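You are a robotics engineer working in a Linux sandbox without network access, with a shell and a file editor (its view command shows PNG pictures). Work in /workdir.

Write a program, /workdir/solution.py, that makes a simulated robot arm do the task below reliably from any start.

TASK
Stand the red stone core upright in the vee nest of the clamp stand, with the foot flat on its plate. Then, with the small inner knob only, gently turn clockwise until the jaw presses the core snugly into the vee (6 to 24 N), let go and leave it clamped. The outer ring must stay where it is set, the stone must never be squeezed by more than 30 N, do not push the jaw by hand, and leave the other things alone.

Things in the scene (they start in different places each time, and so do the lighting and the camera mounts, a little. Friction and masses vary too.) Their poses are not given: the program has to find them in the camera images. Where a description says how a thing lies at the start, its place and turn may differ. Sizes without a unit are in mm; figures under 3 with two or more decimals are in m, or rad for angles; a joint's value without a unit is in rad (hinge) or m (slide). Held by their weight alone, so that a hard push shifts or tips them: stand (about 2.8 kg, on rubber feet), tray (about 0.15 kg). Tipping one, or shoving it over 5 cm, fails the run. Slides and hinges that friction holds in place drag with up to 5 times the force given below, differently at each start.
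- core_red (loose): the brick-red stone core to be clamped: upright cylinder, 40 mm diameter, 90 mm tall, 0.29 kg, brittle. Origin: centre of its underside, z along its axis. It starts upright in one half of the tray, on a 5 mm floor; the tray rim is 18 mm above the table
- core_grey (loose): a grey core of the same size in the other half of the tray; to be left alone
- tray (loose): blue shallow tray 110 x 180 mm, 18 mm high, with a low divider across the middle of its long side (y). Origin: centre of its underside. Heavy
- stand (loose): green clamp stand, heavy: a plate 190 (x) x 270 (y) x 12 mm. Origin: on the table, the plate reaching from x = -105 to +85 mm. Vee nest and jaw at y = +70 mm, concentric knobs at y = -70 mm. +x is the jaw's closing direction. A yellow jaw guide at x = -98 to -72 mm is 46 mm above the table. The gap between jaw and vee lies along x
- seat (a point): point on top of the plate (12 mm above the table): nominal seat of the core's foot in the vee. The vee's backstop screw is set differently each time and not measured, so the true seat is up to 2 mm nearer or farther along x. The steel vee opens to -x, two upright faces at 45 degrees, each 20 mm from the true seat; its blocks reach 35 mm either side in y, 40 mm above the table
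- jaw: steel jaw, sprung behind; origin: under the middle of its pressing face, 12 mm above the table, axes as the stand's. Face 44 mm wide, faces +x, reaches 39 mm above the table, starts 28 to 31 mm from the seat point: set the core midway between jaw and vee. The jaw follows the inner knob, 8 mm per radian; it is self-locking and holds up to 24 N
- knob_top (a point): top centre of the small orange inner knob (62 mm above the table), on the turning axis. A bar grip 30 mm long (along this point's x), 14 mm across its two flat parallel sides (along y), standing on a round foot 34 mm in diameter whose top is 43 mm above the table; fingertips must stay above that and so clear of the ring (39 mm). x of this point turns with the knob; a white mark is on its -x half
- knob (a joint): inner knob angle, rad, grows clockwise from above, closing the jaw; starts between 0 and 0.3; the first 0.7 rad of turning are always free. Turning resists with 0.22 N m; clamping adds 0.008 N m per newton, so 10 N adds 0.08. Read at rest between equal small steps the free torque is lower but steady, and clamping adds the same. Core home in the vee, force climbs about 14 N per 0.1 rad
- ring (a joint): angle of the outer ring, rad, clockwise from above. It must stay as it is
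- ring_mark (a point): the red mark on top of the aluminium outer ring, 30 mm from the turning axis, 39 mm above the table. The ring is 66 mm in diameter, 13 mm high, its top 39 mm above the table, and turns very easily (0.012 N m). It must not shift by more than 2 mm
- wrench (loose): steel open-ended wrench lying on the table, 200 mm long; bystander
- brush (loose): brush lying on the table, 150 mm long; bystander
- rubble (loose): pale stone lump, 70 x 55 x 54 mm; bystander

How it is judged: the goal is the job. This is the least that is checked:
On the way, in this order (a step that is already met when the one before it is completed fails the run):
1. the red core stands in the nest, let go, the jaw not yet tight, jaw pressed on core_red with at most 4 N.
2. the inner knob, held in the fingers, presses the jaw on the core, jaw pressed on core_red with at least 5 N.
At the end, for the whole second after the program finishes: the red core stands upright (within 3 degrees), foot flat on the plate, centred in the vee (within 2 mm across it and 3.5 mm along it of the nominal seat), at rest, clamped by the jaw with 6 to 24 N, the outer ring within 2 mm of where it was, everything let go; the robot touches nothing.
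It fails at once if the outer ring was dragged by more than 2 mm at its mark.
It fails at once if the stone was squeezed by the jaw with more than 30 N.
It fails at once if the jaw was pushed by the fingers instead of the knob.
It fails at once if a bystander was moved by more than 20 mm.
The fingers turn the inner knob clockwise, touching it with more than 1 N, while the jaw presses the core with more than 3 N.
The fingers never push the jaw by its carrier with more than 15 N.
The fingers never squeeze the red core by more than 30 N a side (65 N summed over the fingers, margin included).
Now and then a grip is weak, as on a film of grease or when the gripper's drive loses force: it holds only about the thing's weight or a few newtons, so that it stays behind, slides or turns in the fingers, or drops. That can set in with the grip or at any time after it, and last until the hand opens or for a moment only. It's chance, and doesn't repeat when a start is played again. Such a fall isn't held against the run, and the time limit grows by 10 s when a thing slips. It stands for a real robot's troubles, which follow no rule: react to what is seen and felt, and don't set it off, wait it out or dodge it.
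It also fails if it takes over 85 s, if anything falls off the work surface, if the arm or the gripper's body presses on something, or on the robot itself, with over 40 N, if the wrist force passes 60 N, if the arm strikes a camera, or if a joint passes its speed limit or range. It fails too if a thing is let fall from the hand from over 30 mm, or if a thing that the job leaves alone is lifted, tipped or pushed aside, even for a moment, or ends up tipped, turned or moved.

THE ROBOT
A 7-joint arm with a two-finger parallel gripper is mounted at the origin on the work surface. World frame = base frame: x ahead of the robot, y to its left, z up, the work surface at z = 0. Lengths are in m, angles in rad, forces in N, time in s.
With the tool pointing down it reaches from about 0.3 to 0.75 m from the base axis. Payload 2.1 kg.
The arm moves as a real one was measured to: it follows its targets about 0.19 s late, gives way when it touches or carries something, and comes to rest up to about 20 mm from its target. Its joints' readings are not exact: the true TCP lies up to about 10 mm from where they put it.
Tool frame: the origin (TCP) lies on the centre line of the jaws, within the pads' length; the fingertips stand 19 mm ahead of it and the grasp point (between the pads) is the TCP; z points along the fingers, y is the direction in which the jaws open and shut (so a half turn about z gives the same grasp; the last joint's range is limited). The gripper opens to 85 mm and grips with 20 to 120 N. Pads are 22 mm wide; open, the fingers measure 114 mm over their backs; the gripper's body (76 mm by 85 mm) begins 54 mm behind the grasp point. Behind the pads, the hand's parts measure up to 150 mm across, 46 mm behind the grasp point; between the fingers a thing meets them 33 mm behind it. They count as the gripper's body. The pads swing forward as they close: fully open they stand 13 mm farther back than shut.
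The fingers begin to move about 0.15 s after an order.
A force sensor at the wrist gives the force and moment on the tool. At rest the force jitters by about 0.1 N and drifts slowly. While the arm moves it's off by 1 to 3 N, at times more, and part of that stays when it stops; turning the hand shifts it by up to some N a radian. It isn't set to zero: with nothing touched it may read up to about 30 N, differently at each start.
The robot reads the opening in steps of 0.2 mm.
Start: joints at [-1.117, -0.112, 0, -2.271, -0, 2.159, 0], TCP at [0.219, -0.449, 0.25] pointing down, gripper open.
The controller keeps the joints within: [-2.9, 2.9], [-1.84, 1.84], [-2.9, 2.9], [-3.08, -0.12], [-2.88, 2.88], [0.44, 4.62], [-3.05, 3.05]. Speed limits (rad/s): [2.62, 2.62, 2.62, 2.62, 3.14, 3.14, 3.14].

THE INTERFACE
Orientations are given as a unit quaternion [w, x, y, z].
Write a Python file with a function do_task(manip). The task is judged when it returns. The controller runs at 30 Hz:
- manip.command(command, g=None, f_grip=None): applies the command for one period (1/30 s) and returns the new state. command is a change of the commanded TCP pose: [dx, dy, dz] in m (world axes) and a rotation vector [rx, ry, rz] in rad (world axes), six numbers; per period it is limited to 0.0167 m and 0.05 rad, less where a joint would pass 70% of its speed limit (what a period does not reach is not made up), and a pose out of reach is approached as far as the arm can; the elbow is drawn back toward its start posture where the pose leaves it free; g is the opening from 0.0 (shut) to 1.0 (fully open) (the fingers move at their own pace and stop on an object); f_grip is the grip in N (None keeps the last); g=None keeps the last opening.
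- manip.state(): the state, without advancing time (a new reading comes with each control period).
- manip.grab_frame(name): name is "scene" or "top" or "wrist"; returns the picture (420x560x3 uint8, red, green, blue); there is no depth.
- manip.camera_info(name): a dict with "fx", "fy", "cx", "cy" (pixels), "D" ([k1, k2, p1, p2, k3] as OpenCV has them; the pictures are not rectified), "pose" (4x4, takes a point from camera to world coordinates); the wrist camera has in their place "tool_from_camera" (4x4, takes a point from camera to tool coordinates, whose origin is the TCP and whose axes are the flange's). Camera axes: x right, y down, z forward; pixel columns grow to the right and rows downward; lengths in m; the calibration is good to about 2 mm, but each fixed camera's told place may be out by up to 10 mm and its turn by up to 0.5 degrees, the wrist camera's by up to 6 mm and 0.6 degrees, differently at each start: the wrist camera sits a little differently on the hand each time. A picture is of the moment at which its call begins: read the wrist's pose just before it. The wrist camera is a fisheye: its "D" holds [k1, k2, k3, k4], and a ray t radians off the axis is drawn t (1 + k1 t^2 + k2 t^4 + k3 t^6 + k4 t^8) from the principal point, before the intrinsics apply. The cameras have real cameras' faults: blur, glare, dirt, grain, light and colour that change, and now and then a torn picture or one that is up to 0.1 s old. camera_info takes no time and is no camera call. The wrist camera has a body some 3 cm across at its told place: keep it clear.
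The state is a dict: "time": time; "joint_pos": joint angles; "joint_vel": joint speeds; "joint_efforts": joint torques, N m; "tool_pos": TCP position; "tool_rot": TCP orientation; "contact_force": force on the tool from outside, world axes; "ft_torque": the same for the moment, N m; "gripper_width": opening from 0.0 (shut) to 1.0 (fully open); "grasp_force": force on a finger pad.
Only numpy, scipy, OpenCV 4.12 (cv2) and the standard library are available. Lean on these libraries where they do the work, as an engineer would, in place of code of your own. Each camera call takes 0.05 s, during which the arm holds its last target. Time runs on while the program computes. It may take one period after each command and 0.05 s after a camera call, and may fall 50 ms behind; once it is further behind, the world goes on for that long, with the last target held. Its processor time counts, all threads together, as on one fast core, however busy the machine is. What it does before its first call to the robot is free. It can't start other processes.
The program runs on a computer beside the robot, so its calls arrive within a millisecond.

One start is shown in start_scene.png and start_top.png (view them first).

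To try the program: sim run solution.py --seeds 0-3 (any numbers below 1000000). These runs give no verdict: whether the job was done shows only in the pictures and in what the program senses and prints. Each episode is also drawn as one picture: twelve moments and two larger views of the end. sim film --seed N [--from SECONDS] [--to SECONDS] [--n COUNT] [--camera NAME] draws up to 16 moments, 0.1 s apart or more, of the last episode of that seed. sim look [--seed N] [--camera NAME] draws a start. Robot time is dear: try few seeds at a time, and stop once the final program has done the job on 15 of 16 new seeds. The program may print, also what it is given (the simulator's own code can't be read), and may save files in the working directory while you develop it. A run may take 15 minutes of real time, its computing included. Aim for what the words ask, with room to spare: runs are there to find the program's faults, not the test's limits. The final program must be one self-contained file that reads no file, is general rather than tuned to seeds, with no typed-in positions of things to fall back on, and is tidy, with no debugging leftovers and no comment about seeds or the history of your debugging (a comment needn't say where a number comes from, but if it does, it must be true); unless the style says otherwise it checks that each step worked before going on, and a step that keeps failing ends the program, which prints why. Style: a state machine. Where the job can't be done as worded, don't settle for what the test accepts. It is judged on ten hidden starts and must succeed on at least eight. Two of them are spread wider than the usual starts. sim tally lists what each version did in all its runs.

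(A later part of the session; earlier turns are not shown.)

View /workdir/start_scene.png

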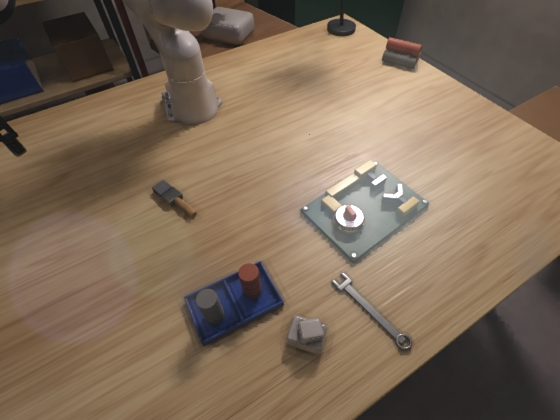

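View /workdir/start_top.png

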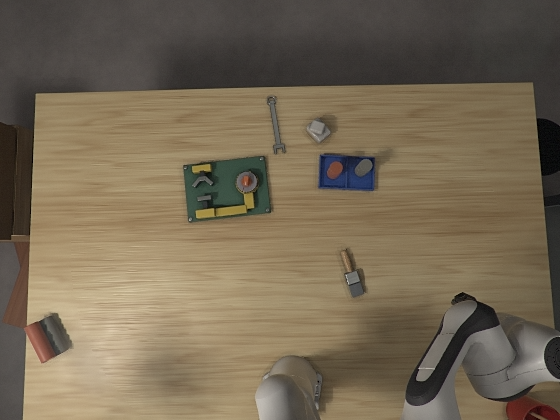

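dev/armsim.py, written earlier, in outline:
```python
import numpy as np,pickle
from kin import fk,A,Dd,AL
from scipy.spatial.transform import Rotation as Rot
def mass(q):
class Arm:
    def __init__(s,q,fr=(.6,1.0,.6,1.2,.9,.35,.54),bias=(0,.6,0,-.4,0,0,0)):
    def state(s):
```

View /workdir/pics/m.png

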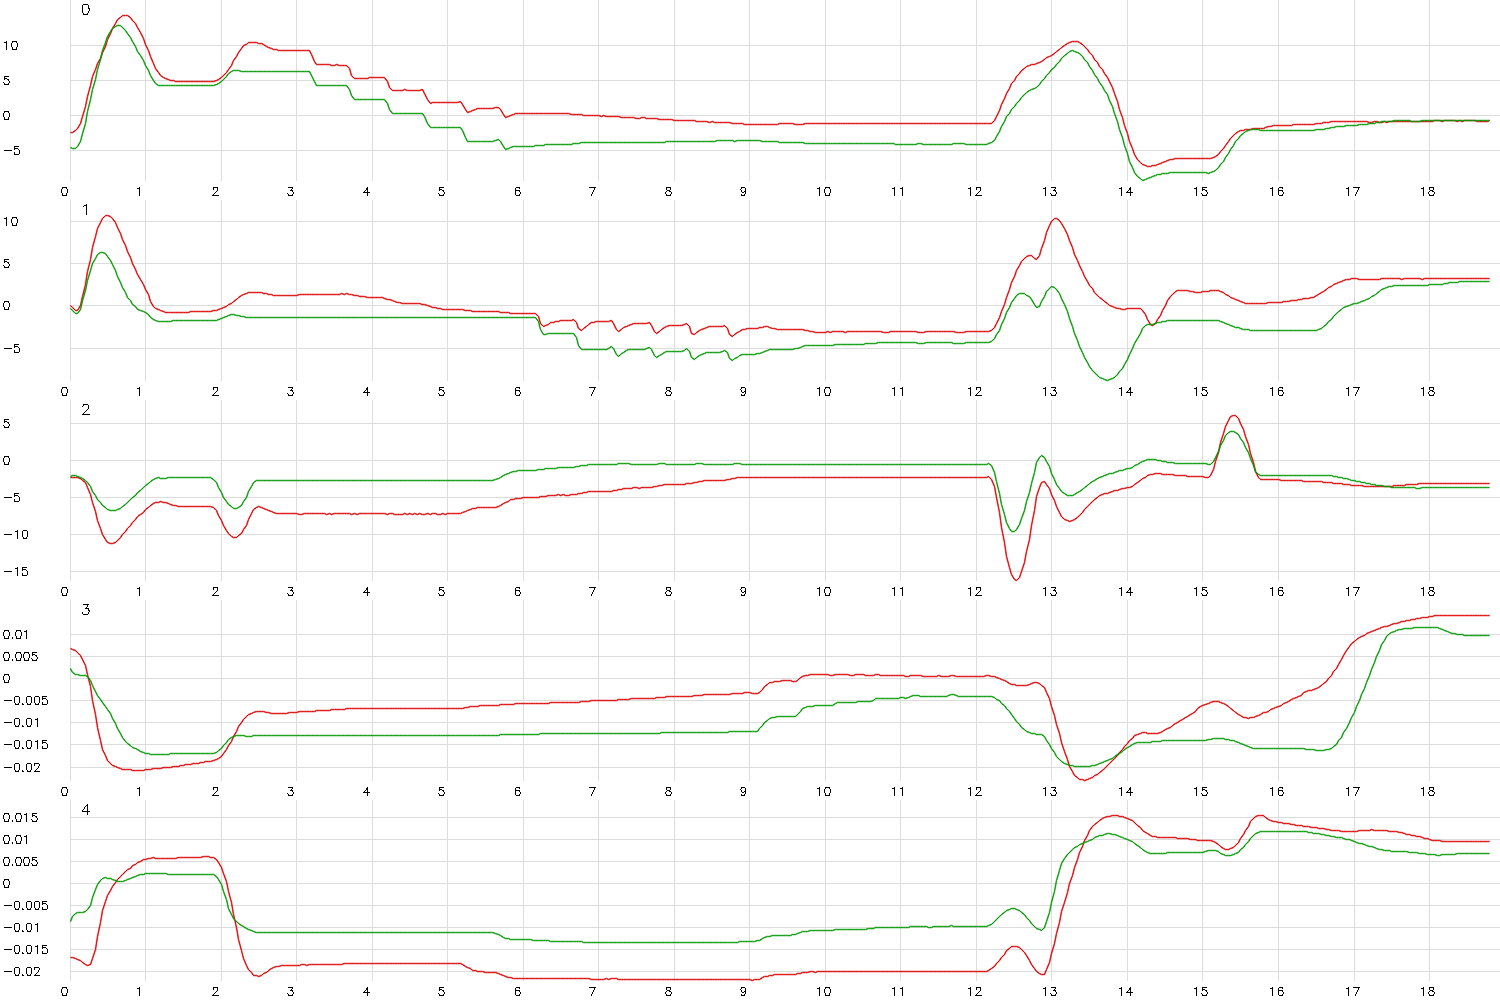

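```bash
cd /workdir/dev; cat > tune.py <<'E'
import numpy as np,itertools,os
from multiprocessing import Pool
from armsim import *
def run(par):
    kp,ki,kd=par;np.random.seed(0)
    a=Arm([.33,.377,.019,-1.981,-.03,2.372,.383]);s=a.state();pc=s['tool_pos'];Rc=Rot.from_quat(s['tool_rot'],scalar_first=True);R=Rot.from_euler('x',np.pi)
    ref=pc.copy();hist=[ref]*3;mod=ref.copy();I=np.zeros(6);e0=np.zeros(6);out=[]
    for d,T in(([-.05,-.25,.03],1.5),([.004,-.003,0],.3),([0,0,-.05],1.5),([0,0,.06],.8),([-.003,.002,0],.3),([0,0,-.03],1.5)):
        p0=ref.copy();n=int(T*30);E=[]
        for i in range(n+60):
            u=min(1,(i+1)/n);u=u*u*(3-2*u);ref=p0+u*np.array(d);hist.append(ref);mod=mod+.25*(hist.pop(0)-mod)
            e=np.r_[mod-s['tool_pos'],(R*Rot.from_quat(s['tool_rot'],scalar_first=True).inv()).as_rotvec()]
            I+=ki*e/30;c=I+kp*e+kd*(e-e0)*30;e0=e
            p=ref+c[:3];Rn=Rot.from_rotvec(c[3:])*R;s=a.command(np.r_[p-pc,(Rn*Rc.inv()).as_rotvec()]);pc,Rc=p,Rn
            E.append([np.linalg.norm(e[:2]),np.linalg.norm(ref-s['tool_pos']),np.linalg.norm(e[3:])])
        E=np.array(E)*1e3;out.append([E[:n,0].max(),E[n+15,1],E[n+30:,1].max(),E[n+30:,2].max()])
    o=np.array(out);return par,o[[2,5],0].round(1),o[:,1].round(1),o[:,2].round(1),o[:,3].max().round(1)
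with Pool(4) as p:
    for r in p.map(run,[(0,3,0),(.5,4,0),(.5,6,0),(1,6,0),(1,6,.05),(1,9,.05),(1.5,9,.1),(1.5,12,.1),(1,8,.1),(2,14,.15),(2,12,.1)]):print(*r)
E
OMP_NUM_THREADS=1 python3 tune.py
```

```bash
cd /workdir/dev; cat > geo0.py <<'E'
import numpy as np,pickle,cv2
from scipy.spatial.transform import Rotation as Rot
from scipy.optimize import least_squares
np.set_printoptions(precision=1,suppress=True)
info,log,fr=pickle.load(open('../data/p1_3849.pkl','rb'))
c=info['wrist'];K=np.array([[c['fx'],0,c['cx']],[0,c['fy'],c['cy']],[0,0,1]])
F={f[0]:f for f in fr if f[1]=='wrist'}
def proj(P,r,t): return cv2.fisheye.projectPoints(P.reshape(1,-1,3).astype(float),r,t,K,c['D'])[0].reshape(-1,2)
def Tof(s):
    T=np.eye(4);T[:3,:3]=Rot.from_quat(s['tool_rot'],scalar_first=True).as_matrix();T[:3,3]=s['tool_pos'];return T
W=np.eye(4);W[:3,:3]=Rot.from_euler('z',15.26,degrees=True).as_matrix();W[:3,3]=np.array([.569,.276,0])+W[:3,:3]@[.01,0,0]
off={'s3':(175,100,0,0),'s5':(185,115,855,0),'s6':(145,115,0,810),'s7':(205,125,855,810)}
# hand-clicked corners in the zoomed picture
obs={'A':{'s3':(510,33),'s6':(32,1135),'s7':(915,1112)},'B':{'s3':(28,265)},'C':{'s5':(965,203),'s6':(626,865),'s7':(1588,906)},'D':{'s5':(1500,81),'s7':(1640,1337)},
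'g1':{'s5':(968,298),'s6':(522,887),'s7':(1570,932)},'g2':{'s5':(1030,279),'s6':(549,968),'s7':(1583,1002)},'g3':{'s5':(1085,462),'s6':(360,1043),'s7':(1422,1052),'s3':(630,570)},'g4':{'s5':(1025,472),'s6':(332,962),'s7':(1408,978),'s3':(692,540)},
'l1':{'s3':(588,238),'s6':(115,1090),'s7':(1093,1066)},'l2':{'s3':(518,266),'s6':(140,1150),'s7':(1122,1136)},'l3':{'s3':(617,545),'s7':(1398,1045)},
'm1':{'s3':(517,175),'s6':(90,1143),'s7':(1037,1124)},'m2':{'s3':(370,234),'s7':(1088,1256),'s6':(138,1258)},'m3':{'s3':(410,322),'s7':(1163,1228)},
'b1':{'s5':(1505,177),'s6':(682,1388),'s7':(1604,1352)},'b2':{'s5':(1533,368),'s6':(528,1436),'s7':(1480,1403)},'b3':{'s5':(1445,186),'s6':(668,1338)},
'j1':{'s5':(1178,266),'s6':(569,1123),'s7':(1573,1135),'s3':(548,722)},'j2':{'s5':(1213,406),'s6':(438,1171),'s7':(1465,1175),'s3':(503,626)},'j3':{'s5':(1141,275),'s6':(555,1080),'s7':(1568,1100)},
'v1':{'s5':(1297,197),'s6':(646,1222),'s7':(1612,1222)},'v2':{'s5':(1277,228),'s6':(617,1209)},'v3':{'s5':(1311,398),'s6':(462,1260),'s3':(388,638)},'v4':{'s5':(1338,418),'s6':(449,1292),'s3':(417,647)},
'v5':{'s5':(1352,280),'s6':(580,1285)},'v6':{'s5':(1397,265),'s6':(595,1320)},
'ring':{'s3':(272,326),'s7':(1155,1342),'s6':(192,1340)},'sA':{'s3':(494,58),'s6':(44,1150),'s7':(936,1128)},'sC':{'s5':(991,217),'s6':(607,892),'s7':(1581,930)}}
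fix={'A':(-105,-135,12),'B':(85,-135,12),'C':(-105,135,12),'D':(85,135,12)}
free=[k for k in obs if k not in fix];V=list(off)
x0=[]
for v in V:
    T=np.linalg.inv(Tof(F[v][2])@c['tool_from_camera'])@W;x0+=[*Rot.from_matrix(T[:3,:3]).as_rotvec(),*T[:3,3]]
x0=np.r_[x0,np.tile([0,0,.03],len(free))]
def res(x):
    r=[]
    for k,o in obs.items():
        P=np.array(fix[k])/1e3 if k in fix else x[24+3*free.index(k):][:3]
        for v,u in o.items():
            i=V.index(v)*6;a=off[v];r+=list(proj(P,x[i:i+3].copy(),x[i+3:i+6].copy())[0]-((np.array(u)-a[2:]+.5)/4.5-.5+a[:2]))
    return np.r_[r,(x-x0)[:24]*30]
s=least_squares(res,x0);print(np.std(s.fun))
for k,p in zip(free,s.x[24:].reshape(-1,3)):print(k,p*1e3)
print((s.x-x0)[:24].reshape(4,6)*1e3)
E
python3 geo0.py
```

```text
(0, 3, 0) [4.4 3.6] [5.4 0.3 1.2 3.1 3.7 1.5] [2.7 0.2 0.5 2.3 3.1 0.6] 6.2
(0.5, 4, 0) [2.5 2.2] [3.3 1.3 1.  2.2 3.  0.7] [0.9 0.7 1.  0.4 1.5 0.6] 6.3
(0.5, 6, 0) [2.6 2.9] [5.  1.4 1.7 2.9 1.3 1.8] [3.  1.4 0.7 0.8 1.6 0.7] 6.7
(1, 6, 0) [0.9 2.2] [4.9 1.2 0.5 1.2 1.2 0.5] [2.1 0.8 0.6 0.5 1.1 0.2] 4.3
(1, 6, 0.05) [2.4 1.5] [2.2 1.1 0.4 0.4 2.4 0.4] [1.3 1.1 0.1 0.3 0.9 0.4] 3.0
(1, 9, 0.05) [2.  2.2] [1.8 2.1 0.4 1.1 1.3 0.5] [1.4 1.8 0.4 1.  1.1 0.6] 1.4
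(1.5, 9, 0.1) [2.2 2.2] [2.8 0.8 0.5 0.5 0.8 0.4] [1.3 0.6 0.3 0.5 0.8 0.4] 7.5
(1.5, 12, 0.1) [1220.4 1199.1] [   4.3  638.5  986.6 1146.8  935.2  433.8] [ 109.8 1361.6 1441.6 1279.9 1349.5 1241.1] 3132.7
(1, 8, 0.1) [0.9 1.2] [0.8 0.6 0.2 1.  0.8 0.5] [0.3 0.7 0.1 0.5 0.4 0.4] 1.3
(2, 14, 0.15) [1240.  1346.7] [1032.8  443.8  821.   890.5  938.5  510.4] [1390.2 1329.5 1365.9 1241.5 1500.4 1462. ] 3106.7
(2, 12, 0.1) [1016.7 1448.5] [ 883.8  638.5 1432.1  833.6  713.5  788.4] [1315.  1278.7 1385.5 1360.5 1384.8 1222. ] 3133.4
```

```text
0.6320992548868927
g1 [-98.8 101.9  41.6]
g2 [-75.3 102.   41.7]
g3 [-74.2  42.4  43.6]
g4 [-97.9  42.5  42.5]
l1 [-98.3 -59.2  31.6]
l2 [-74.3 -58.   32.4]
l3 [-75.9  39.5  28.7]
m1 [-85.8 -85.2  27.6]
m2 [-37.  -83.9  30.6]
m3 [-38.6 -54.8  30.3]
b1 [ 71.3 102.   33.3]
b2 [71.4 42.4 37. ]
b3 [ 54.8 102.   25.1]
j1 [-30.5  93.8  37.2]
j2 [-29.4  49.7  37.7]
j3 [-43.2  93.8  35.5]
v1 [  7.7 106.6  36. ]
v2 [ 0.4 99.  34.1]
v3 [ 4.2 43.1 30.5]
v4 [ 4.7 41.2 44.8]
v5 [19.  80.2 40.7]
v6 [32.8 81.4 39.8]
ring [ -0.8 -69.7  38.5]
sA [ -95.9 -127.8   14.5]
sC [-97.5 127.1  11.8]
[[-42.1 -24.2   2.2 -23.4  -8.5  -6.7]
 [ 12.   34.4   4.8   9.9  20.5   3.6]
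 [-21.9  19.5   0.3 -21.6  22.5   3.7]
 [-26.4  22.5   6.  -20.   18.3   4.2]]
```

```bash
cd /workdir/dev; cat > part_vision.py <<'E'
"""Stand the red core in the vee nest and clamp it with the inner knob.

The top camera finds the stand and the tray roughly; the wrist camera fits solid
models of them to the edges it sees.  A pose servo overcomes the arm's friction,
the core is set down by touch, and the clamping force is read from the torque on
the knob.  The job itself is the state machine in class Job.
"""
from collections import deque, namedtuple

import cv2
import numpy as np
from scipy.ndimage import gaussian_filter1d
from scipy.optimize import least_squares
from scipy.sparse.csgraph import dijkstra
from scipy.spatial.transform import Rotation

MM = 1e-3
DT = 1 / 30
UP = np.array([0.0, 0.0, 1.0])

CORE_RADIUS, CORE_HEIGHT = 20 * MM, 90 * MM
CORE_WEIGHT = 0.29 * 9.81
TRAY_FLOOR = 5 * MM
SEAT = np.array([0, 70, 12]) * MM           # in the stand's frame
KNOB_TOP = np.array([0, -70, 62]) * MM      # in the stand's frame
JAW_PER_RAD = 8 * MM
TORQUE_PER_NEWTON = 0.008
NEWTONS_PER_RAD = 140.0
FULL_OPENING = 85 * MM
TIP_AHEAD = 19 * MM


class StepFailed(Exception):
    """A step did not work; the state machine goes on at `retry`, or repeats the step."""

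    def __init__(self, why, retry=None):
        super().__init__(why)
        self.retry = retry


# ---------------------------------------------------------------- geometry

def frame(position, rotation):
    matrix = np.eye(4)
    matrix[:3, :3], matrix[:3, 3] = rotation.as_matrix(), position
    return matrix


def placed(params):
    """The frame given by x, y, z, yaw, pitch, roll."""
    return frame(params[:3], Rotation.from_euler("ZYX", params[3:6]))


def apply(matrix, points):
    return points @ matrix[:3, :3].T + matrix[:3, 3]


def unit(vectors):
    return vectors / (np.linalg.norm(vectors, axis=-1, keepdims=True) + 1e-12)


def wrap(angle, period=2 * np.pi):
    return (angle + period / 2) % period - period / 2


def pointing_down(yaw):
    return Rotation.from_euler("ZX", [yaw, np.pi])


def yaw_of(rotation):
    x_axis = rotation.apply([1, 0, 0])
    return np.arctan2(x_axis[1], x_axis[0])


# ---------------------------------------------------------------- solid models

WOOD, GREEN, YELLOW, STEEL, DARK, ORANGE, BLUE, RED, GREY, WHITE = range(10)
PALETTE = np.array([(200, 170, 120), (65, 115, 85), (205, 180, 60), (155, 158, 160), (55, 58, 60),
                    (220, 110, 55), (45, 65, 150), (160, 78, 58), (115, 118, 112), (235, 225, 215)])

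# A convex prism: the corners of its base, then those of its top.  Untracked ones only hide others.
Solid = namedtuple("Solid", "corners colour tracked")


def prism(outline, z, colour, tracked):
    corners = np.column_stack([np.tile(outline, (2, 1)), np.repeat(z, len(outline))])
    return Solid(corners * MM, colour, tracked)


def box(x, y, z, colour, tracked=True):
    return prism([(x[0], y[0]), (x[1], y[0]), (x[1], y[1]), (x[0], y[1])], z, colour, tracked)


def cylinder(radius, z, colour, tracked=True, centre=(0, 0), sides=32):
    angles = np.arange(sides) * 2 * np.pi / sides
    return prism(radius * np.column_stack([np.cos(angles), np.sin(angles)]) + centre, z, colour, tracked)


def moved(solids, x=0.0, y=0.0, z=0.0, yaw=0.0, pitch=0.0, roll=0.0):
    matrix = placed([x, y, z, yaw, pitch, roll])
    return [Solid(apply(matrix, s.corners), s.colour, s.tracked) for s in solids]


def steel_block(x, y, top):
    """Steel looks bright on top and dark at the sides."""
    return [box(x, y, (12, top - 0.2), DARK, False), box(x, y, (top - 0.2, top), STEEL)]


STAND_BODY = [
    box((-105, 85), (-135, 135), (0, 12), GREEN),
    box((-98, -72), (40, 100), (12, 46), YELLOW),
    box((-97, -73), (-60, 40), (12, 34), YELLOW),
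    box((-85, -35), (-85, -55), (12, 30), YELLOW),
    box((54, 70), (40, 100), (12, 36), YELLOW),
    cylinder(37, (12, 25), YELLOW, centre=(0, -70)),
    cylinder(33, (25, 38.8), DARK, False, centre=(0, -70)),
    cylinder(33, (38.8, 39), STEEL, centre=(0, -70)),
    box((-72, -40), (62, 78), (18, 32), DARK, False),
    box((32, 54), (62, 78), (18, 32), DARK, False),
] + [cylinder(6, (12, 15), STEEL, False, (x, y), 8) for x in (-96, 76) for y in (-126, 126)]
KNOB = [cylinder(17, (39, 43), ORANGE), box((-15, 15), (-7, 7), (43, 62), ORANGE),
        box((-13, -3), (-1.5, 1.5), (62, 62.3), WHITE, False)]
JAW = steel_block((-12, 0), (-22, 22), 39)
VEE = (moved(steel_block((20, 30), (-8, 20), 40), yaw=np.pi / 4)
       + moved(steel_block((20, 30), (-20, 8), 40), yaw=-np.pi / 4)
       + steel_block((21, 33), (-10, 10), 40))
CORE = [cylinder(20, (0, 90), RED)]
GREY_CORE = [cylinder(20, (0, 90), GREY)]
TRAY = [box((-55, 55), (-90, 90), (0, 5), BLUE, False),
        box((-55, 55), (-90, -86), (0, 18), BLUE), box((-55, 55), (86, 90), (0, 18), BLUE),
        box((-55, -51), (-90, 90), (0, 18), BLUE), box((51, 55), (-90, 90), (0, 18), BLUE)]

# A model's parameters are its pose (x, y, z, yaw, pitch, roll), then those of its own parts.
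YAW = 3
KNOB_ANGLE, JAW_X, VEE_X = 6, 7, 8
RED_XY, GREY_XY = slice(6, 8), slice(8, 10)
NESTED_XY = slice(9, 11)


def stand_model(p):
    """The stand, with the core in its nest if p goes on to give the core's offset from the seat."""
    solids = (STAND_BODY + moved(KNOB, *KNOB_TOP[:2], yaw=-p[KNOB_ANGLE])
              + moved(JAW, p[JAW_X], SEAT[1]) + moved(VEE, p[VEE_X], SEAT[1]))
    if len(p[NESTED_XY]):
        solids += moved(CORE, *(SEAT[:2] + p[NESTED_XY]), SEAT[2])
    return moved(solids, *p[:6])


def tray_model(p):
    return moved(TRAY + moved(GREY_CORE, *p[GREY_XY], TRAY_FLOOR) + moved(CORE, *p[RED_XY], TRAY_FLOOR), *p[:6])


def core_model(p):
    return moved(CORE, *p[:6])


def faces(solid):
    """Outward normals and offsets of the sides, the top and the base."""
    base, top = np.split(solid.corners, 2)
    axis = top[0] - base[0]
    normals = unit(np.vstack([np.cross(np.roll(base, -1, 0) - base, axis), axis, -axis]))
    return normals, np.sum(normals * np.vstack([base, top[0], base[0]]), axis=1)


def first_hit(solids, origin, rays):
    """Index of the solid that each ray meets first, or -1."""
    nearest, hit = np.full(len(rays), np.inf), np.full(len(rays), -1)
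    for index, solid in enumerate(solids):
        middle = unit(solid.corners.mean(0) - origin)
        near = np.flatnonzero(rays @ middle >= np.min(unit(solid.corners - origin) @ middle))
        normals, offsets = faces(solid)
        slope = normals @ rays[near].T + 1e-12
        reach = (offsets - normals @ origin)[:, None] / slope
        enter = np.where(slope < 0, reach, 0).max(0)
        met = (enter < np.where(slope > 0, reach, np.inf).min(0)) & (enter < nearest[near])
        nearest[near[met]], hit[near[met]] = enter[met], index
    return hit


def colours_of(solids, hits):
    return np.array([s.colour for s in solids] + [WOOD])[hits]


def outline_samples(solids, origin, spacing=4 * MM):
    """Points on the tracked solids' silhouettes: solid, two corner indices, share of the way between."""
    rows, first = [], 0
    for index, solid in enumerate(solids):
        n = len(solid.corners) // 2
        if solid.tracked:
            normals, offsets = faces(solid)
            facing = normals @ origin > offsets
            edges = [(n + i, n + (i + 1) % n) for i in range(n) if facing[i] != facing[n]]
            edges += [(i, (i + 1) % n) for i in range(n) if facing[i] != facing[n + 1]]
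            edges += [(i, n + i) for i in range(n) if facing[i] != facing[(i - 1) % n]]
            for a, b in edges:
                count = max(1, round(np.linalg.norm(solid.corners[a] - solid.corners[b]) / spacing))
                rows += [(index, first + a, first + b, (k + 0.5) / count) for k in range(count)]
        first += 2 * n
    rows = np.array(rows)
    return (*rows[:, :3].astype(int).T, rows[:, 3])


def points_on(solids, a, b, share):
    corners = np.vstack([s.corners for s in solids])
    return corners[a] + share[:, None] * (corners[b] - corners[a])


# ---------------------------------------------------------------- vision

def tint(rgb):
    """Log colour ratios and a little brightness: their contrasts hardly depend on the light."""
    red, green, blue = np.moveaxis(np.log(np.asarray(rgb, np.float32) + 12), -1, 0)
    return np.stack([red - green, blue - green, 0.1 * (red + green + blue)], axis=-1)


class View:
    """A picture, the lens and the place it was taken from, and the pixels that are hidden in it."""

    def __init__(self, image, info, pose, tool=None):
        self.tints = tint(cv2.GaussianBlur(image.astype(np.float32), (0, 0), 0.6))
        self.matrix = np.array([[info["fx"], 0, info["cx"]], [0, info["fy"], info["cy"]], [0, 0, 1]])
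        self.distortion = np.asarray(info["D"], float)
        self.lens = cv2 if tool is None else cv2.fisheye
        self.pose, self.tool = np.asarray(pose), tool
        self.hidden = np.zeros(image.shape[:2], np.uint8)

    @property
    def origin(self):
        return self.pose[:3, 3]

    def project(self, points):
        local = (points - self.origin) @ self.pose[:3, :3]
        local[:, 2] = np.maximum(local[:, 2], MM)
        pixels, _ = self.lens.projectPoints(local[None], np.zeros(3), np.zeros(3), self.matrix, self.distortion)
        return pixels.reshape(-1, 2)

    def rays(self, pixels):
        flat = self.lens.undistortPoints(pixels.reshape(1, -1, 2), self.matrix, self.distortion).reshape(-1, 2)
        return unit(np.column_stack([flat, np.ones(len(flat))])) @ self.pose[:3, :3].T

    def sample(self, pixels):
        """Tints at a 2-D array of pixels, and which of them can be seen."""
        pixels = pixels.astype(np.float32)
        return (cv2.remap(self.tints, pixels, None, cv2.INTER_LINEAR, borderMode=cv2.BORDER_REPLICATE),
                cv2.remap(self.hidden, pixels, None, cv2.INTER_NEAREST, borderValue=1) == 0)

    def hide(self, solids, margin):
        """Mask solids that are given in the tool's frame, and `margin` pixels around them."""
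        for solid in solids:
            hull = cv2.convexHull(self.project(apply(self.tool, solid.corners)).round().astype(np.int32))
            cv2.fillConvexPoly(self.hidden, hull, 1)
            cv2.polylines(self.hidden, [hull], True, 1, 2 * margin)


def hand_solids(opening):
    """The gripper in the tool's frame."""
    half, tip = opening / 2 / MM, 19 - 13 * (opening / FULL_OPENING) ** 2
    solids = [box((-30, 38), (-43, 43), (-110, -52), DARK)]
    for finger in (box((-11, 11), (half, half + 14), (-32, tip), DARK),
                   box((-18, 18), (half + 2, half + 35), (-60, tip - 42), DARK)):
        solids += [finger] + moved([finger], yaw=np.pi)
    return solids


def search(view, model, guess, size, reach, height, turns=(0.0,), cell=3 * MM):
    """Slide and turn a drawing of the model over the picture, both laid out on a level plane.

    `size` is the drawing's half width, `reach` how far (in x and y) from the guess to look.
    Returns the best parameters and their correlation.
    """
    def plane(half_x, half_y):
        x, y = np.mgrid[-half_x:half_x + 1, -half_y:half_y + 1] * cell
        return np.stack([x, y, np.full_like(x, height)], axis=-1) + guess[:3]

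    half, slack = round(size / cell), np.round(np.asarray(reach) / cell).astype(int)
    ground = plane(*(half + slack))
    picture, seen = view.sample(view.project(ground.reshape(-1, 3)).reshape(*ground.shape[:2], 2))
    picture[~seen] = picture.mean((0, 1))
    solids = model(guess)
    hits = first_hit(solids, view.origin, unit(plane(half, half).reshape(-1, 3) - view.origin))
    drawing = tint(PALETTE)[colours_of(solids, hits)].reshape(2 * half + 1, -1, 3)
    drawing = cv2.GaussianBlur(drawing, (0, 0), 0.8)
    best, best_score = None, -np.inf
    for turn in turns:
        turned = cv2.warpAffine(drawing, cv2.getRotationMatrix2D((half, half), np.degrees(turn), 1),
                                drawing.shape[:2], borderMode=cv2.BORDER_REPLICATE)
        _, score, _, (column, row) = cv2.minMaxLoc(cv2.matchTemplate(picture, turned, cv2.TM_CCOEFF_NORMED))
        if score > best_score:
            best, best_score = np.array(guess, float), score
            best[:2] += ((row, column) - slack) * cell
            best[YAW] = wrap(best[YAW] + turn)
    return best, best_score


# Model outline points (a, b, share), the edge pixels found for them, and the edges' normals.
Edges = namedtuple("Edges", "a b share pixels normals colours")


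def find_edges(view, solids, reach):
    """Look up to `reach` pixels across each visible piece of outline for the colour step expected there."""
    owner, a, b, share = outline_samples(solids, view.origin)
    pixels = view.project(points_on(solids, a, b, share))
    along = unit(view.project(points_on(solids, a, b, share + 0.01)) - pixels)
    normals = along[:, ::-1] * (1, -1)
    probes = pixels[:, None] + np.array([-2, -0.3, 0.3, 2])[:, None] * normals[:, None]
    hits = first_hit(solids, view.origin, view.rays(probes)).reshape(-1, 4)
    sides = colours_of(solids, hits)
    usable = (((hits[:, 1] == owner) != (hits[:, 2] == owner)) & (sides[:, 1] != sides[:, 2])
              & (sides[:, 0] != sides[:, 2]) & (sides[:, 1] != sides[:, 3]))

    offsets = np.arange(-reach - 1, reach + 1.1, 0.25)
    line = pixels[:, None] + offsets[:, None] * normals[:, None]
    strips = [view.sample(line + shift * along[:, None]) for shift in (-1, 0, 1)]
    profile = np.mean([tints for tints, _ in strips], axis=0)
    expected = tint(PALETTE)[sides[:, 2]] - tint(PALETTE)[sides[:, 1]]
    level = np.einsum("nkc,nc->nk", profile, expected) / (np.sum(expected ** 2, axis=1, keepdims=True) + 1e-9)
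    step = gaussian_filter1d(level[:, 8:] - level[:, :-8], 1.0, axis=1, mode="nearest")
    peak = step.argmax(1)
    usable &= strips[1][1].all(1) & (step.max(1) > 0.1) & (peak > 0) & (peak < step.shape[1] - 1)
    found = pixels + offsets[peak + 4, None] * normals
    return Edges(*(item[usable] for item in (a, b, share, found, normals, colours_of(solids, owner))))


def misfit(view, solids, edges):
    """Pixels between the model's outline and the edges found."""
    pixels = view.project(points_on(solids, edges.a, edges.b, edges.share))
    return np.sum((pixels - edges.pixels) * edges.normals, axis=1)


def solve(residuals, prior, spread, start, scale):
    """Robust least squares, drawn toward `prior`; parameters whose spread is zero stay fixed."""
    spread = np.asarray(spread, float)
    free = spread > 0

    def params(x):
        p = np.array(prior, float)
        p[free] += x * spread[free]
        return p

    x = (start - prior)[free] / spread[free]
    for _ in range(2):
        weights = 1 / np.hypot(1, residuals(params(x)) / scale)
        x = least_squares(lambda x: np.r_[weights * residuals(params(x)), x], x, method="lm", ftol=0.05).x
    return params(x)


def fit(view, model, guess, spread, reaches=(5, 3, 2)):
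    """Fit a model to the picture's edges.  Returns its parameters and the edges that agree with it."""
    p = np.array(guess, float)
    for reach in reaches:
        edges = find_edges(view, model(p), reach)
        if len(edges.a) < 10:
            raise StepFailed("too few edges in the picture")
        p = solve(lambda q: misfit(view, model(q), edges), guess, spread, p, reach / 4)
    agree = np.abs(misfit(view, model(p), edges)) < 0.8
    return p, Edges(*(item[agree] for item in edges))
E
cat > vt.py <<'E'
import pickle,time
from part_vision import *
np.set_printoptions(precision=1,suppress=True,linewidth=170)
def wview(f,info,mount=None):
    s=f[2];T=frame(s['tool_pos'],Rotation.from_quat(s['tool_rot'],scalar_first=True))
    v=View(f[3],info['wrist'],T@(info['wrist']['tool_from_camera'] if mount is None else mount),T);v.hide(hand_solids(s['gripper_width']*.085),6);v.image=f[3];return v
def draw(v,solids,e=None,z=4,half=100):
    o,a,b,s=outline_samples(solids,v.origin,.003);px=v.project(points_on(solids,a,b,s));c=np.clip(((px.min(0)+px.max(0))/2).astype(int)-half,0,[560-2*half,420-2*half])
    im=v.image[...,::-1].copy();im[cv2.morphologyEx(v.hidden,cv2.MORPH_GRADIENT,np.ones((2,2)))>0]=(255,0,0)
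    im=cv2.resize(im[c[1]:c[1]+2*half,c[0]:c[0]+2*half],None,fx=z,fy=z,interpolation=cv2.INTER_CUBIC)
    for P,col in((px,(255,0,255)),(e.pixels if e else [],(0,255,0))):
        for p in P: cv2.circle(im,tuple(np.round((p-c+.5)*z-.5).astype(int)),1,col,-1)
    return im
def grid(ims,n):
    ims=list(ims)+[0*ims[0]]*(-len(ims)%n);cv2.imwrite('/workdir/pics/m.png',np.vstack([np.hstack(ims[i:i+n]) for i in range(0,len(ims),n)]))
E
cat > t1.py <<'E'
from vt import *
info,log,fr=pickle.load(open('../data/p1_3849.pkl','rb'))
top=View(fr[0][3],info['top'],info['top']['pose']);t=time.time()
g=np.array([.52,0,0,0,0,0,.15,-.0295,0]);p,s=search(top,stand_model,g,.19,(.3,.48),.012,np.radians(np.arange(-180,180,6)),.005);print(p*1e3,s,time.time()-t)
p,s=search(top,stand_model,p,.18,(.03,.03),.012,np.radians(np.arange(-6,7,1)));print(p*1e3,s,time.time()-t)
ims=[]
for f in fr:
    if f[1]=='wrist' and f[0][0]=='s' and f[0]!='start':
        t=time.time();v=wview(f,info);q,s=search(v,stand_model,p,.17,(.045,.045),.012);t1=time.time()
        q2,e=fit(v,stand_model,q,[.01,.01,.01,.05,.02,.02,.15,.002,.002]);print(f[0],round(s,2),q[:2]*1e3,q2*1e3,len(e.a),misfit(v,stand_model(q2),e).std().round(2),round(t1-t,2),round(time.time()-t1,2))
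        if f[0] in('s3','s5','s6','s7'):ims.append(draw(v,stand_model(q2),e))
grid(ims,2)
E
OMP_NUM_THREADS=1 python3 t1.py
```

View /workdir/pics/m.png

```text
[580.  280.    0.  209.4   0.    0.  150.  -29.5   0. ] 0.8482652306556702 0.38413095474243164
[580.  280.    0.  261.8   0.    0.  150.  -29.5   0. ] 0.8753870129585266 0.4326963424682617
s0 0.7 [592. 259.] [591.8 258.5   2.9 288.  -20.  -13.7 150.  -29.6   0.8] 171 0.37 0.02 0.08
s0b 0.7 [592. 259.] [591.7 258.5   2.7 286.9 -24.2 -12.1 150.  -29.3   0.9] 175 0.38 0.02 0.08
s1 0.7 [601. 256.] [601.  257.    0.7 282.   12.9 -18.7 150.  -30.5  -0.9] 192 0.36 0.02 0.07
s2 0.78 [607. 262.] [603.5 265.4   2.2 283.1  -5.9 -11.  189.3 -30.3  -0.5] 211 0.33 0.02 0.08
s3 0.7 [604. 265.] [601.9 266.6   2.5 286.   -8.2  -7.8 249.8 -29.5   0. ] 198 0.35 0.02 0.08
s4 0.65 [601. 256.] [598.  258.    1.2 293.4  30.8 -10.9 150.  -29.2   0. ] 151 0.39 0.02 0.09
s5 0.62 [589. 259.] [590.1 259.5   2.5 288.  -11.  -13.8 150.  -30.1   0.5] 142 0.33 0.02 0.07
s6 0.73 [601. 253.] [600.9 257.6   4.6 289.  -31.4 -10.8 136.4 -28.6  -0. ] 203 0.35 0.02 0.08
s7 0.67 [598. 256.] [595.6 258.2   0.1 293.9  18.5 -18.5 150.  -28.9   0.4] 192 0.35 0.02 0.09
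s8 0.71 [598. 256.] [596.4 257.2   0.8 289.6  21.4 -13.7 150.  -30.    1. ] 197 0.39 0.02 0.08
```

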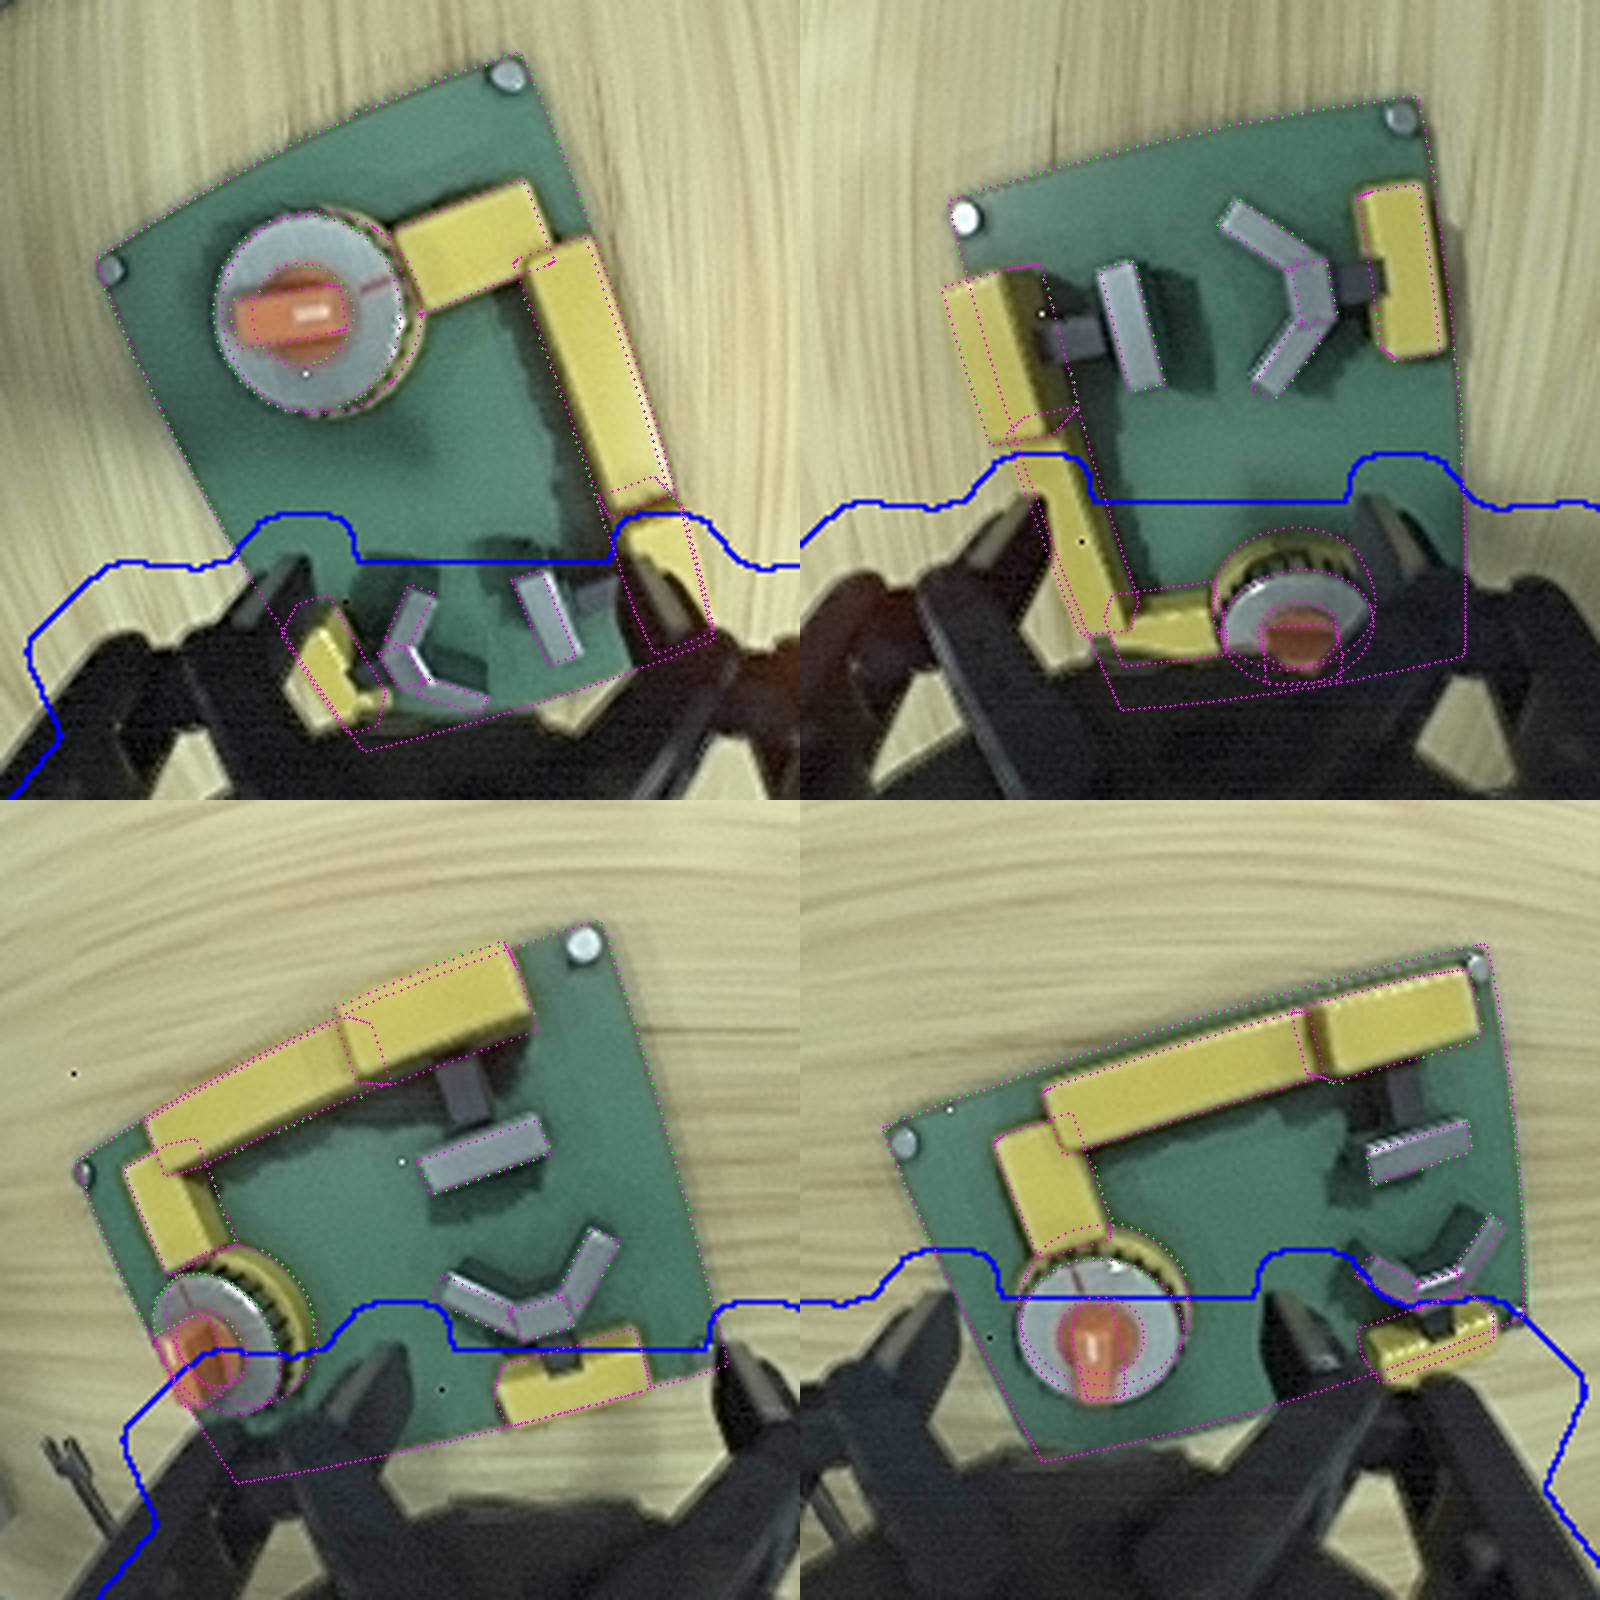

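```bash
cd /workdir/dev; sed -i 's/box((-30, 38), (-43, 43), (-110, -52), DARK)/box((-14, 38), (-43, 43), (-110, -62), DARK)/; s/box((-18, 18), (half + 2, half + 35), (-60, tip - 42), DARK)/box((-14, 14), (half + 2, half + 35), (-60, tip - 42), DARK)/' part_vision.py
cat > t2.py <<'E'
from vt import *
import part_vision as pv
info,log,fr=pickle.load(open('../data/p1_3849.pkl','rb'))
F=[f for f in fr if f[1]=='wrist' and f[0][0]=='s' and f[0]!='start'];M0=info['wrist']['tool_from_camera']
V=[wview(f,info) for f in F];p=np.array([.58,.28,0,.28,0,0,.2,-.0295,0]);Q=[]
for v in V:
    q,s=search(v,stand_model,p,.17,(.045,.045),.012);q,e=fit(v,stand_model,q,[.01,.01,.01,.05,.02,.02,.15,.002,.002]);Q.append(q)
names='gx0 gx1 gy0 gy1 gz lx0 lx1 ly0 lz mx0 my0 my1 mz bx0 bx1 by0 by1 bz cr cz rr px0 px1 py pz0 jt jw vi vo vl kr kl kw'.split()
d0=np.array([-98,-72,40,100,46,-97,-73,-60,34,-85,-85,-55,30,54,70,40,100,36,37,25,33,-105,85,135,0,12,22,20,30,20,17,15,7.])
def setd(d):
    D=dict(zip(names,d));g=lambda s:[D[k] for k in s.split()];B=pv.STAND_BODY
    B[0]=box(g('px0 px1'),(-D['py'],D['py']),(D['pz0'],12),GREEN);B[1]=box(g('gx0 gx1'),g('gy0 gy1'),(12,D['gz']),YELLOW);B[2]=box(g('lx0 lx1'),(D['ly0'],40),(12,D['lz']),YELLOW)
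    B[3]=box((D['mx0'],-35),g('my0 my1'),(12,D['mz']),YELLOW);B[4]=box(g('bx0 bx1'),g('by0 by1'),(12,D['bz']),YELLOW);B[5]=cylinder(D['cr'],(12,D['cz']),YELLOW,centre=(0,-70));B[7]=cylinder(D['rr'],(38.8,39),STEEL,centre=(0,-70))
    pv.JAW[:]=steel_block((-D['jt'],0),(-D['jw'],D['jw']),39)
    pv.VEE[:4]=moved(steel_block(g('vi vo'),(-8,D['vl']),40),yaw=np.pi/4)+moved(steel_block(g('vi vo'),(-D['vl'],8),40),yaw=-np.pi/4)
    pv.KNOB[:2]=[cylinder(D['kr'],(39,43),ORANGE),box((-D['kl'],D['kl']),(-D['kw'],D['kw']),(43,62),ORANGE)]
sd=np.full(len(d0),2.);sd[21:24]=.2
prior=np.r_[np.mean(Q,0),np.zeros(6),d0,np.zeros(3*len(V))];spread=np.r_[[.02,.02,.02,.05,.02,.02,.2,.002,.002],[.004]*3,[.007]*3,sd,np.full(3*len(V),.0005)];x=prior.copy();n=15+len(d0)
for it in range(4):
    E=[find_edges(v,stand_model(q),2) for v,q in zip(V,Q)]
    def res(x):
        setd(x[15:n]);S=stand_model(x[:9]);M=placed(x[9:15])@M0;r=[]
        for v,e,o in zip(V,E,x[n:].reshape(-1,3)): v.pose=v.tool@M;v.pose[:3,3]+=o;r.append(misfit(v,S,e))
        return np.concatenate(r)*2
    x=solve(res,prior,spread,x,1);r=res(x)/2;Q=[x[:9]]*len(V);print(np.median(abs(r)),x[:15]*1e3)
print(dict(zip(names,x[15:n].round(1).tolist())));print(x[n:].reshape(-1,3).T*1e3)
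for f,v in zip(F,V):
    q,e=fit(v,stand_model,x[:9],[.01,.01,.01,.05,.02,.02,.15,.002,.002]);print(f[0],(q-x[:9])*1e3,len(e.a))
E
OMP_NUM_THREADS=1 python3 t2.py
```

```text
0.2850358274306995 [595.4 262.3   4.6 275.8 -13.9 -17.9 270.8 -28.    1.4  -2.7  -4.7  -0.7  16.4   0.1   2.4]
0.26608175211774665 [595.3 262.4   5.6 274.7 -14.3 -19.6 279.1 -27.9   1.3  -2.7  -5.   -1.5  17.4  -1.    1. ]
0.250419320084024 [595.1 262.4   5.7 273.9 -14.  -20.6 280.3 -27.8   1.5  -2.7  -5.1  -1.7  18.   -1.6   0.8]
0.2508717833872032 [595.1 262.4   5.7 273.6 -15.2 -21.2 285.5 -27.7   1.5  -2.8  -5.1  -1.8  18.2  -1.4   0.7]
{'gx0': -94.5, 'gx1': -69.9, 'gy0': 39.8, 'gy1': 99.4, 'gz': 51.6, 'lx0': -94.5, 'lx1': -69.6, 'ly0': -61.8, 'lz': 35.4, 'mx0': -87.1, 'my0': -87.5, 'my1': -53.5, 'mz': 30.6, 'bx0': 51.2, 'bx1': 67.3, 'by0': 39.1, 'by1': 101.6, 'bz': 40.6, 'cr': 39.4, 'cz': 27.4, 'rr': 32.6, 'px0': -104.7, 'px1': 85.0, 'py': 134.1, 'pz0': 0.0, 'jt': 14.9, 'jw': 22.0, 'vi': 17.7, 'vo': 30.5, 'vl': 19.1, 'kr': 15.2, 'kl': 14.8, 'kw': 7.3}
[[-0.8 -0.9 -1.4 -1.1  0.6  0.7  1.3  0.   1.   0.6]
 [ 0.4  0.4  0.6  0.4 -0.9 -0.4 -0.4 -0.8  0.2  0.5]
 [-0.7 -0.6  0.6  0.2  0.1  0.2 -1.1 -0.6  0.9  1. ]]
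s0 [  0.1   0.1   0.3  -0.2  -8.5   0.3 -98.    0.2  -0.1] 340
s0b [   0.    -0.     0.3   -1.2   -7.5    1.3 -113.6    0.3   -0.1] 346
s1 [-0.1 -0.1 -0.  -2.   7.6  5.8  0.  -0.4 -0.3] 319
s2 [  0.1   0.   -0.1  -1.1   0.   -0.9 -40.8  -0.3  -0. ] 354
s3 [-0.2  0.1 -0.   4.2 -0.5  1.5 76.9  0.3  0.6] 289
s4 [-0.1 -0.  -0.2  2.   2.5  2.2  0.   0.3  0.3] 252
s5 [ -0.1  -0.1   1.1  -3.    6.9 -10.4   0.   -0.3  -0.2] 236
s6 [-0.3  0.   0.4  2.6 -3.   6.3 20.2  0.6  0.4] 298
s7 [ 0.1  0.1  0.4  1.4 -6.5 -6.8 70.1  0.1 -0.3] 409
s8 [-0.1  0.2 -0.  -0.3  1.2 -4.6  0.  -0.1  0. ] 367
```

```bash
cd /workdir/dev; python3 - <<'E'
s=open('t2.py').read();s=s[:s.index('sd=np.full')]
s+='''
import sys
PV,RV,IN=map(float,sys.argv[1:4])
sd=np.full(len(d0),2.);sd[21:24]=.2
prior=np.r_[np.mean(Q,0),np.zeros(6),d0,np.zeros(6+6*len(V))];spread=np.r_[[.02,.02,.02,.05,.02,.02,.2,.002,.002],[.004]*3,[.007]*3,sd,IN*np.array([2,.5,2,2,.02,.01]),np.tile([PV]*3+[RV]*3,len(V))];x=prior.copy();n=15+len(d0)
K0=V[0].matrix.copy();D0=V[0].distortion.copy()
for it in range(4):
    E=[find_edges(v,stand_model(q),2) for v,q in zip(V,Q)]
    def res(x):
        setd(x[15:n]);S=stand_model(x[:9]);M=placed(x[9:15])@M0;r=[];k=x[n:n+6]
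        for v,e,o in zip(V,E,x[n+6:].reshape(-1,6)):
            v.pose=v.tool@M@placed(o);v.matrix=K0+[[k[0],0,k[2]],[0,k[0]+k[1],k[3]],[0,0,0]];v.distortion=D0+[k[4],k[5],0,0];r.append(misfit(v,S,e))
        return np.concatenate(r)*2
    x=solve(res,prior,spread,x,1);r=res(x)/2;Q=[x[:9]]*len(V)
print(sys.argv[1:],np.median(abs(r)),x[:15]*1e3)
print(dict(zip(names,x[15:n].round(1).tolist())));print(x[n:n+6]*[1,1,1,1,1e3,1e3]);print(x[n+6:].reshape(-1,6).T*1e3)
c=np.concatenate([e.colours for e in E]);print({int(k):np.median(abs(r[c==k])).round(2) for k in set(c)})
'''
open('t3.py','w').write(s)
E
export OMP_NUM_THREADS=1; python3 t3.py .005 .02 0 >o1 & python3 t3.py 0 0 1 >o2 & python3 t3.py .003 .01 1 >o3 & wait; cat o1 o2 o3
```

```text
['.005', '.02', '0'] 0.24487864650418423 [595.2 262.6   4.1 290.9 -16.7 -21.3 216.4 -27.6   1.6  -2.3  -4.6   0.1   0.9  -0.4  -1.9]
{'gx0': -94.5, 'gx1': -69.9, 'gy0': 39.8, 'gy1': 98.5, 'gz': 52.6, 'lx0': -94.4, 'lx1': -69.5, 'ly0': -61.8, 'lz': 35.5, 'mx0': -87.1, 'my0': -87.3, 'my1': -53.6, 'mz': 31.0, 'bx0': 51.5, 'bx1': 67.2, 'by0': 39.1, 'by1': 101.7, 'bz': 39.8, 'cr': 39.4, 'cz': 27.0, 'rr': 32.7, 'px0': -104.6, 'px1': 84.8, 'py': 134.1, 'pz0': 0.0, 'jt': 14.8, 'jw': 22.0, 'vi': 17.7, 'vo': 30.6, 'vl': 19.0, 'kr': 15.4, 'kl': 14.9, 'kw': 6.2}
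[0. 0. 0. 0. 0. 0.]
[[ 2.   1.5  1.1  1.2  0.6  0.2  1.5  0.8 -0.8 -0.9]
 [-1.3 -1.5 -4.  -0.1 -0.5 -0.4  2.4 -2.7  3.4  1.1]
 [ 0.4  0.2 -1.3 -0.8 -0.4 -0.3  2.   0.5 -0.4 -0.8]
 [-3.1 -4.3 -0.9  1.5  3.3  1.  -4.2 -0.5  3.3  2.7]
 [-8.6 -6.9  0.6  3.1 -2.9 -0.4  2.3 -3.1  6.5  8. ]
 [-1.1 -2.  -7.4  1.6  5.2 -3.  13.5 -2.8  8.1 -1.3]]
{1: np.float64(0.23), 2: np.float64(0.29), 3: np.float64(0.24), 5: np.float64(0.28)}
['0', '0', '1'] 0.29153260106688017 [595.3 262.2   8.4 264.4 -13.6 -15.1 187.  -27.6   1.6  -0.1  -1.6  -1.8  31.1 -12.9  -2.8]
{'gx0': -94.4, 'gx1': -69.8, 'gy0': 39.9, 'gy1': 98.2, 'gz': 52.4, 'lx0': -94.7, 'lx1': -69.5, 'ly0': -62.6, 'lz': 34.5, 'mx0': -87.2, 'my0': -87.3, 'my1': -53.9, 'mz': 31.3, 'bx0': 51.2, 'bx1': 68.3, 'by0': 39.0, 'by1': 101.8, 'bz': 40.5, 'cr': 39.2, 'cz': 26.4, 'rr': 32.6, 'px0': -105.1, 'px1': 85.1, 'py': 134.5, 'pz0': 0.0, 'jt': 15.0, 'jw': 22.0, 'vi': 17.5, 'vo': 30.3, 'vl': 19.1, 'kr': 14.9, 'kl': 14.9, 'kw': 7.7}
[-1.9  0.2 -2.   0.3 -2.8 -1.2]
[[0. 0. 0. 0. 0. 0. 0. 0. 0. 0.]
 [0. 0. 0. 0. 0. 0. 0. 0. 0. 0.]
 [0. 0. 0. 0. 0. 0. 0. 0. 0. 0.]
 [0. 0. 0. 0. 0. 0. 0. 0. 0. 0.]
 [0. 0. 0. 0. 0. 0. 0. 0. 0. 0.]
 [0. 0. 0. 0. 0. 0. 0. 0. 0. 0.]]
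{1: np.float64(0.25), 2: np.float64(0.39), 3: np.float64(0.26), 5: np.float64(0.44)}
['.003', '.01', '1'] 0.24709122253271065 [595.6 262.7  11.1 289.5 -17.9 -24.  205.  -27.8   1.3  -1.8  -4.5   0.2   2.2  -7.2  -2.3]
{'gx0': -94.3, 'gx1': -69.9, 'gy0': 39.5, 'gy1': 98.4, 'gz': 52.9, 'lx0': -94.4, 'lx1': -69.6, 'ly0': -61.6, 'lz': 35.8, 'mx0': -87.2, 'my0': -87.1, 'my1': -53.6, 'mz': 31.0, 'bx0': 51.5, 'bx1': 67.0, 'by0': 39.2, 'by1': 101.8, 'bz': 39.9, 'cr': 39.5, 'cz': 26.3, 'rr': 32.8, 'px0': -104.8, 'px1': 85.1, 'py': 134.5, 'pz0': 0.0, 'jt': 14.8, 'jw': 21.9, 'vi': 17.7, 'vo': 30.5, 'vl': 19.0, 'kr': 15.3, 'kl': 15.0, 'kw': 6.1}
[ -3.8   0.2  -0.4  -1.2   1.8 -11.2]
[[ 0.8  0.2  0.5  0.8 -0.6 -0.3  0.6 -2.3  1.5  1.4]
 [-1.2 -1.2 -3.7  0.4 -0.4  0.2  2.3 -2.2  3.2  1.5]
 [ 0.9  0.7 -0.2  0.2 -1.3 -0.3  1.2 -0.3 -0.7 -0.5]
 [-1.7 -3.2 -1.3  1.1  4.1  1.9 -3.5  1.7  1.6  1.3]
 [-5.5 -3.4  1.2  1.3 -0.2 -0.1  5.  10.8 -7.  -4. ]
 [ 0.6  0.1 -7.2  3.4  4.4 -1.2 14.2 -3.4  6.3 -1. ]]
{1: np.float64(0.22), 2: np.float64(0.29), 3: np.float64(0.24), 5: np.float64(0.27)}
```

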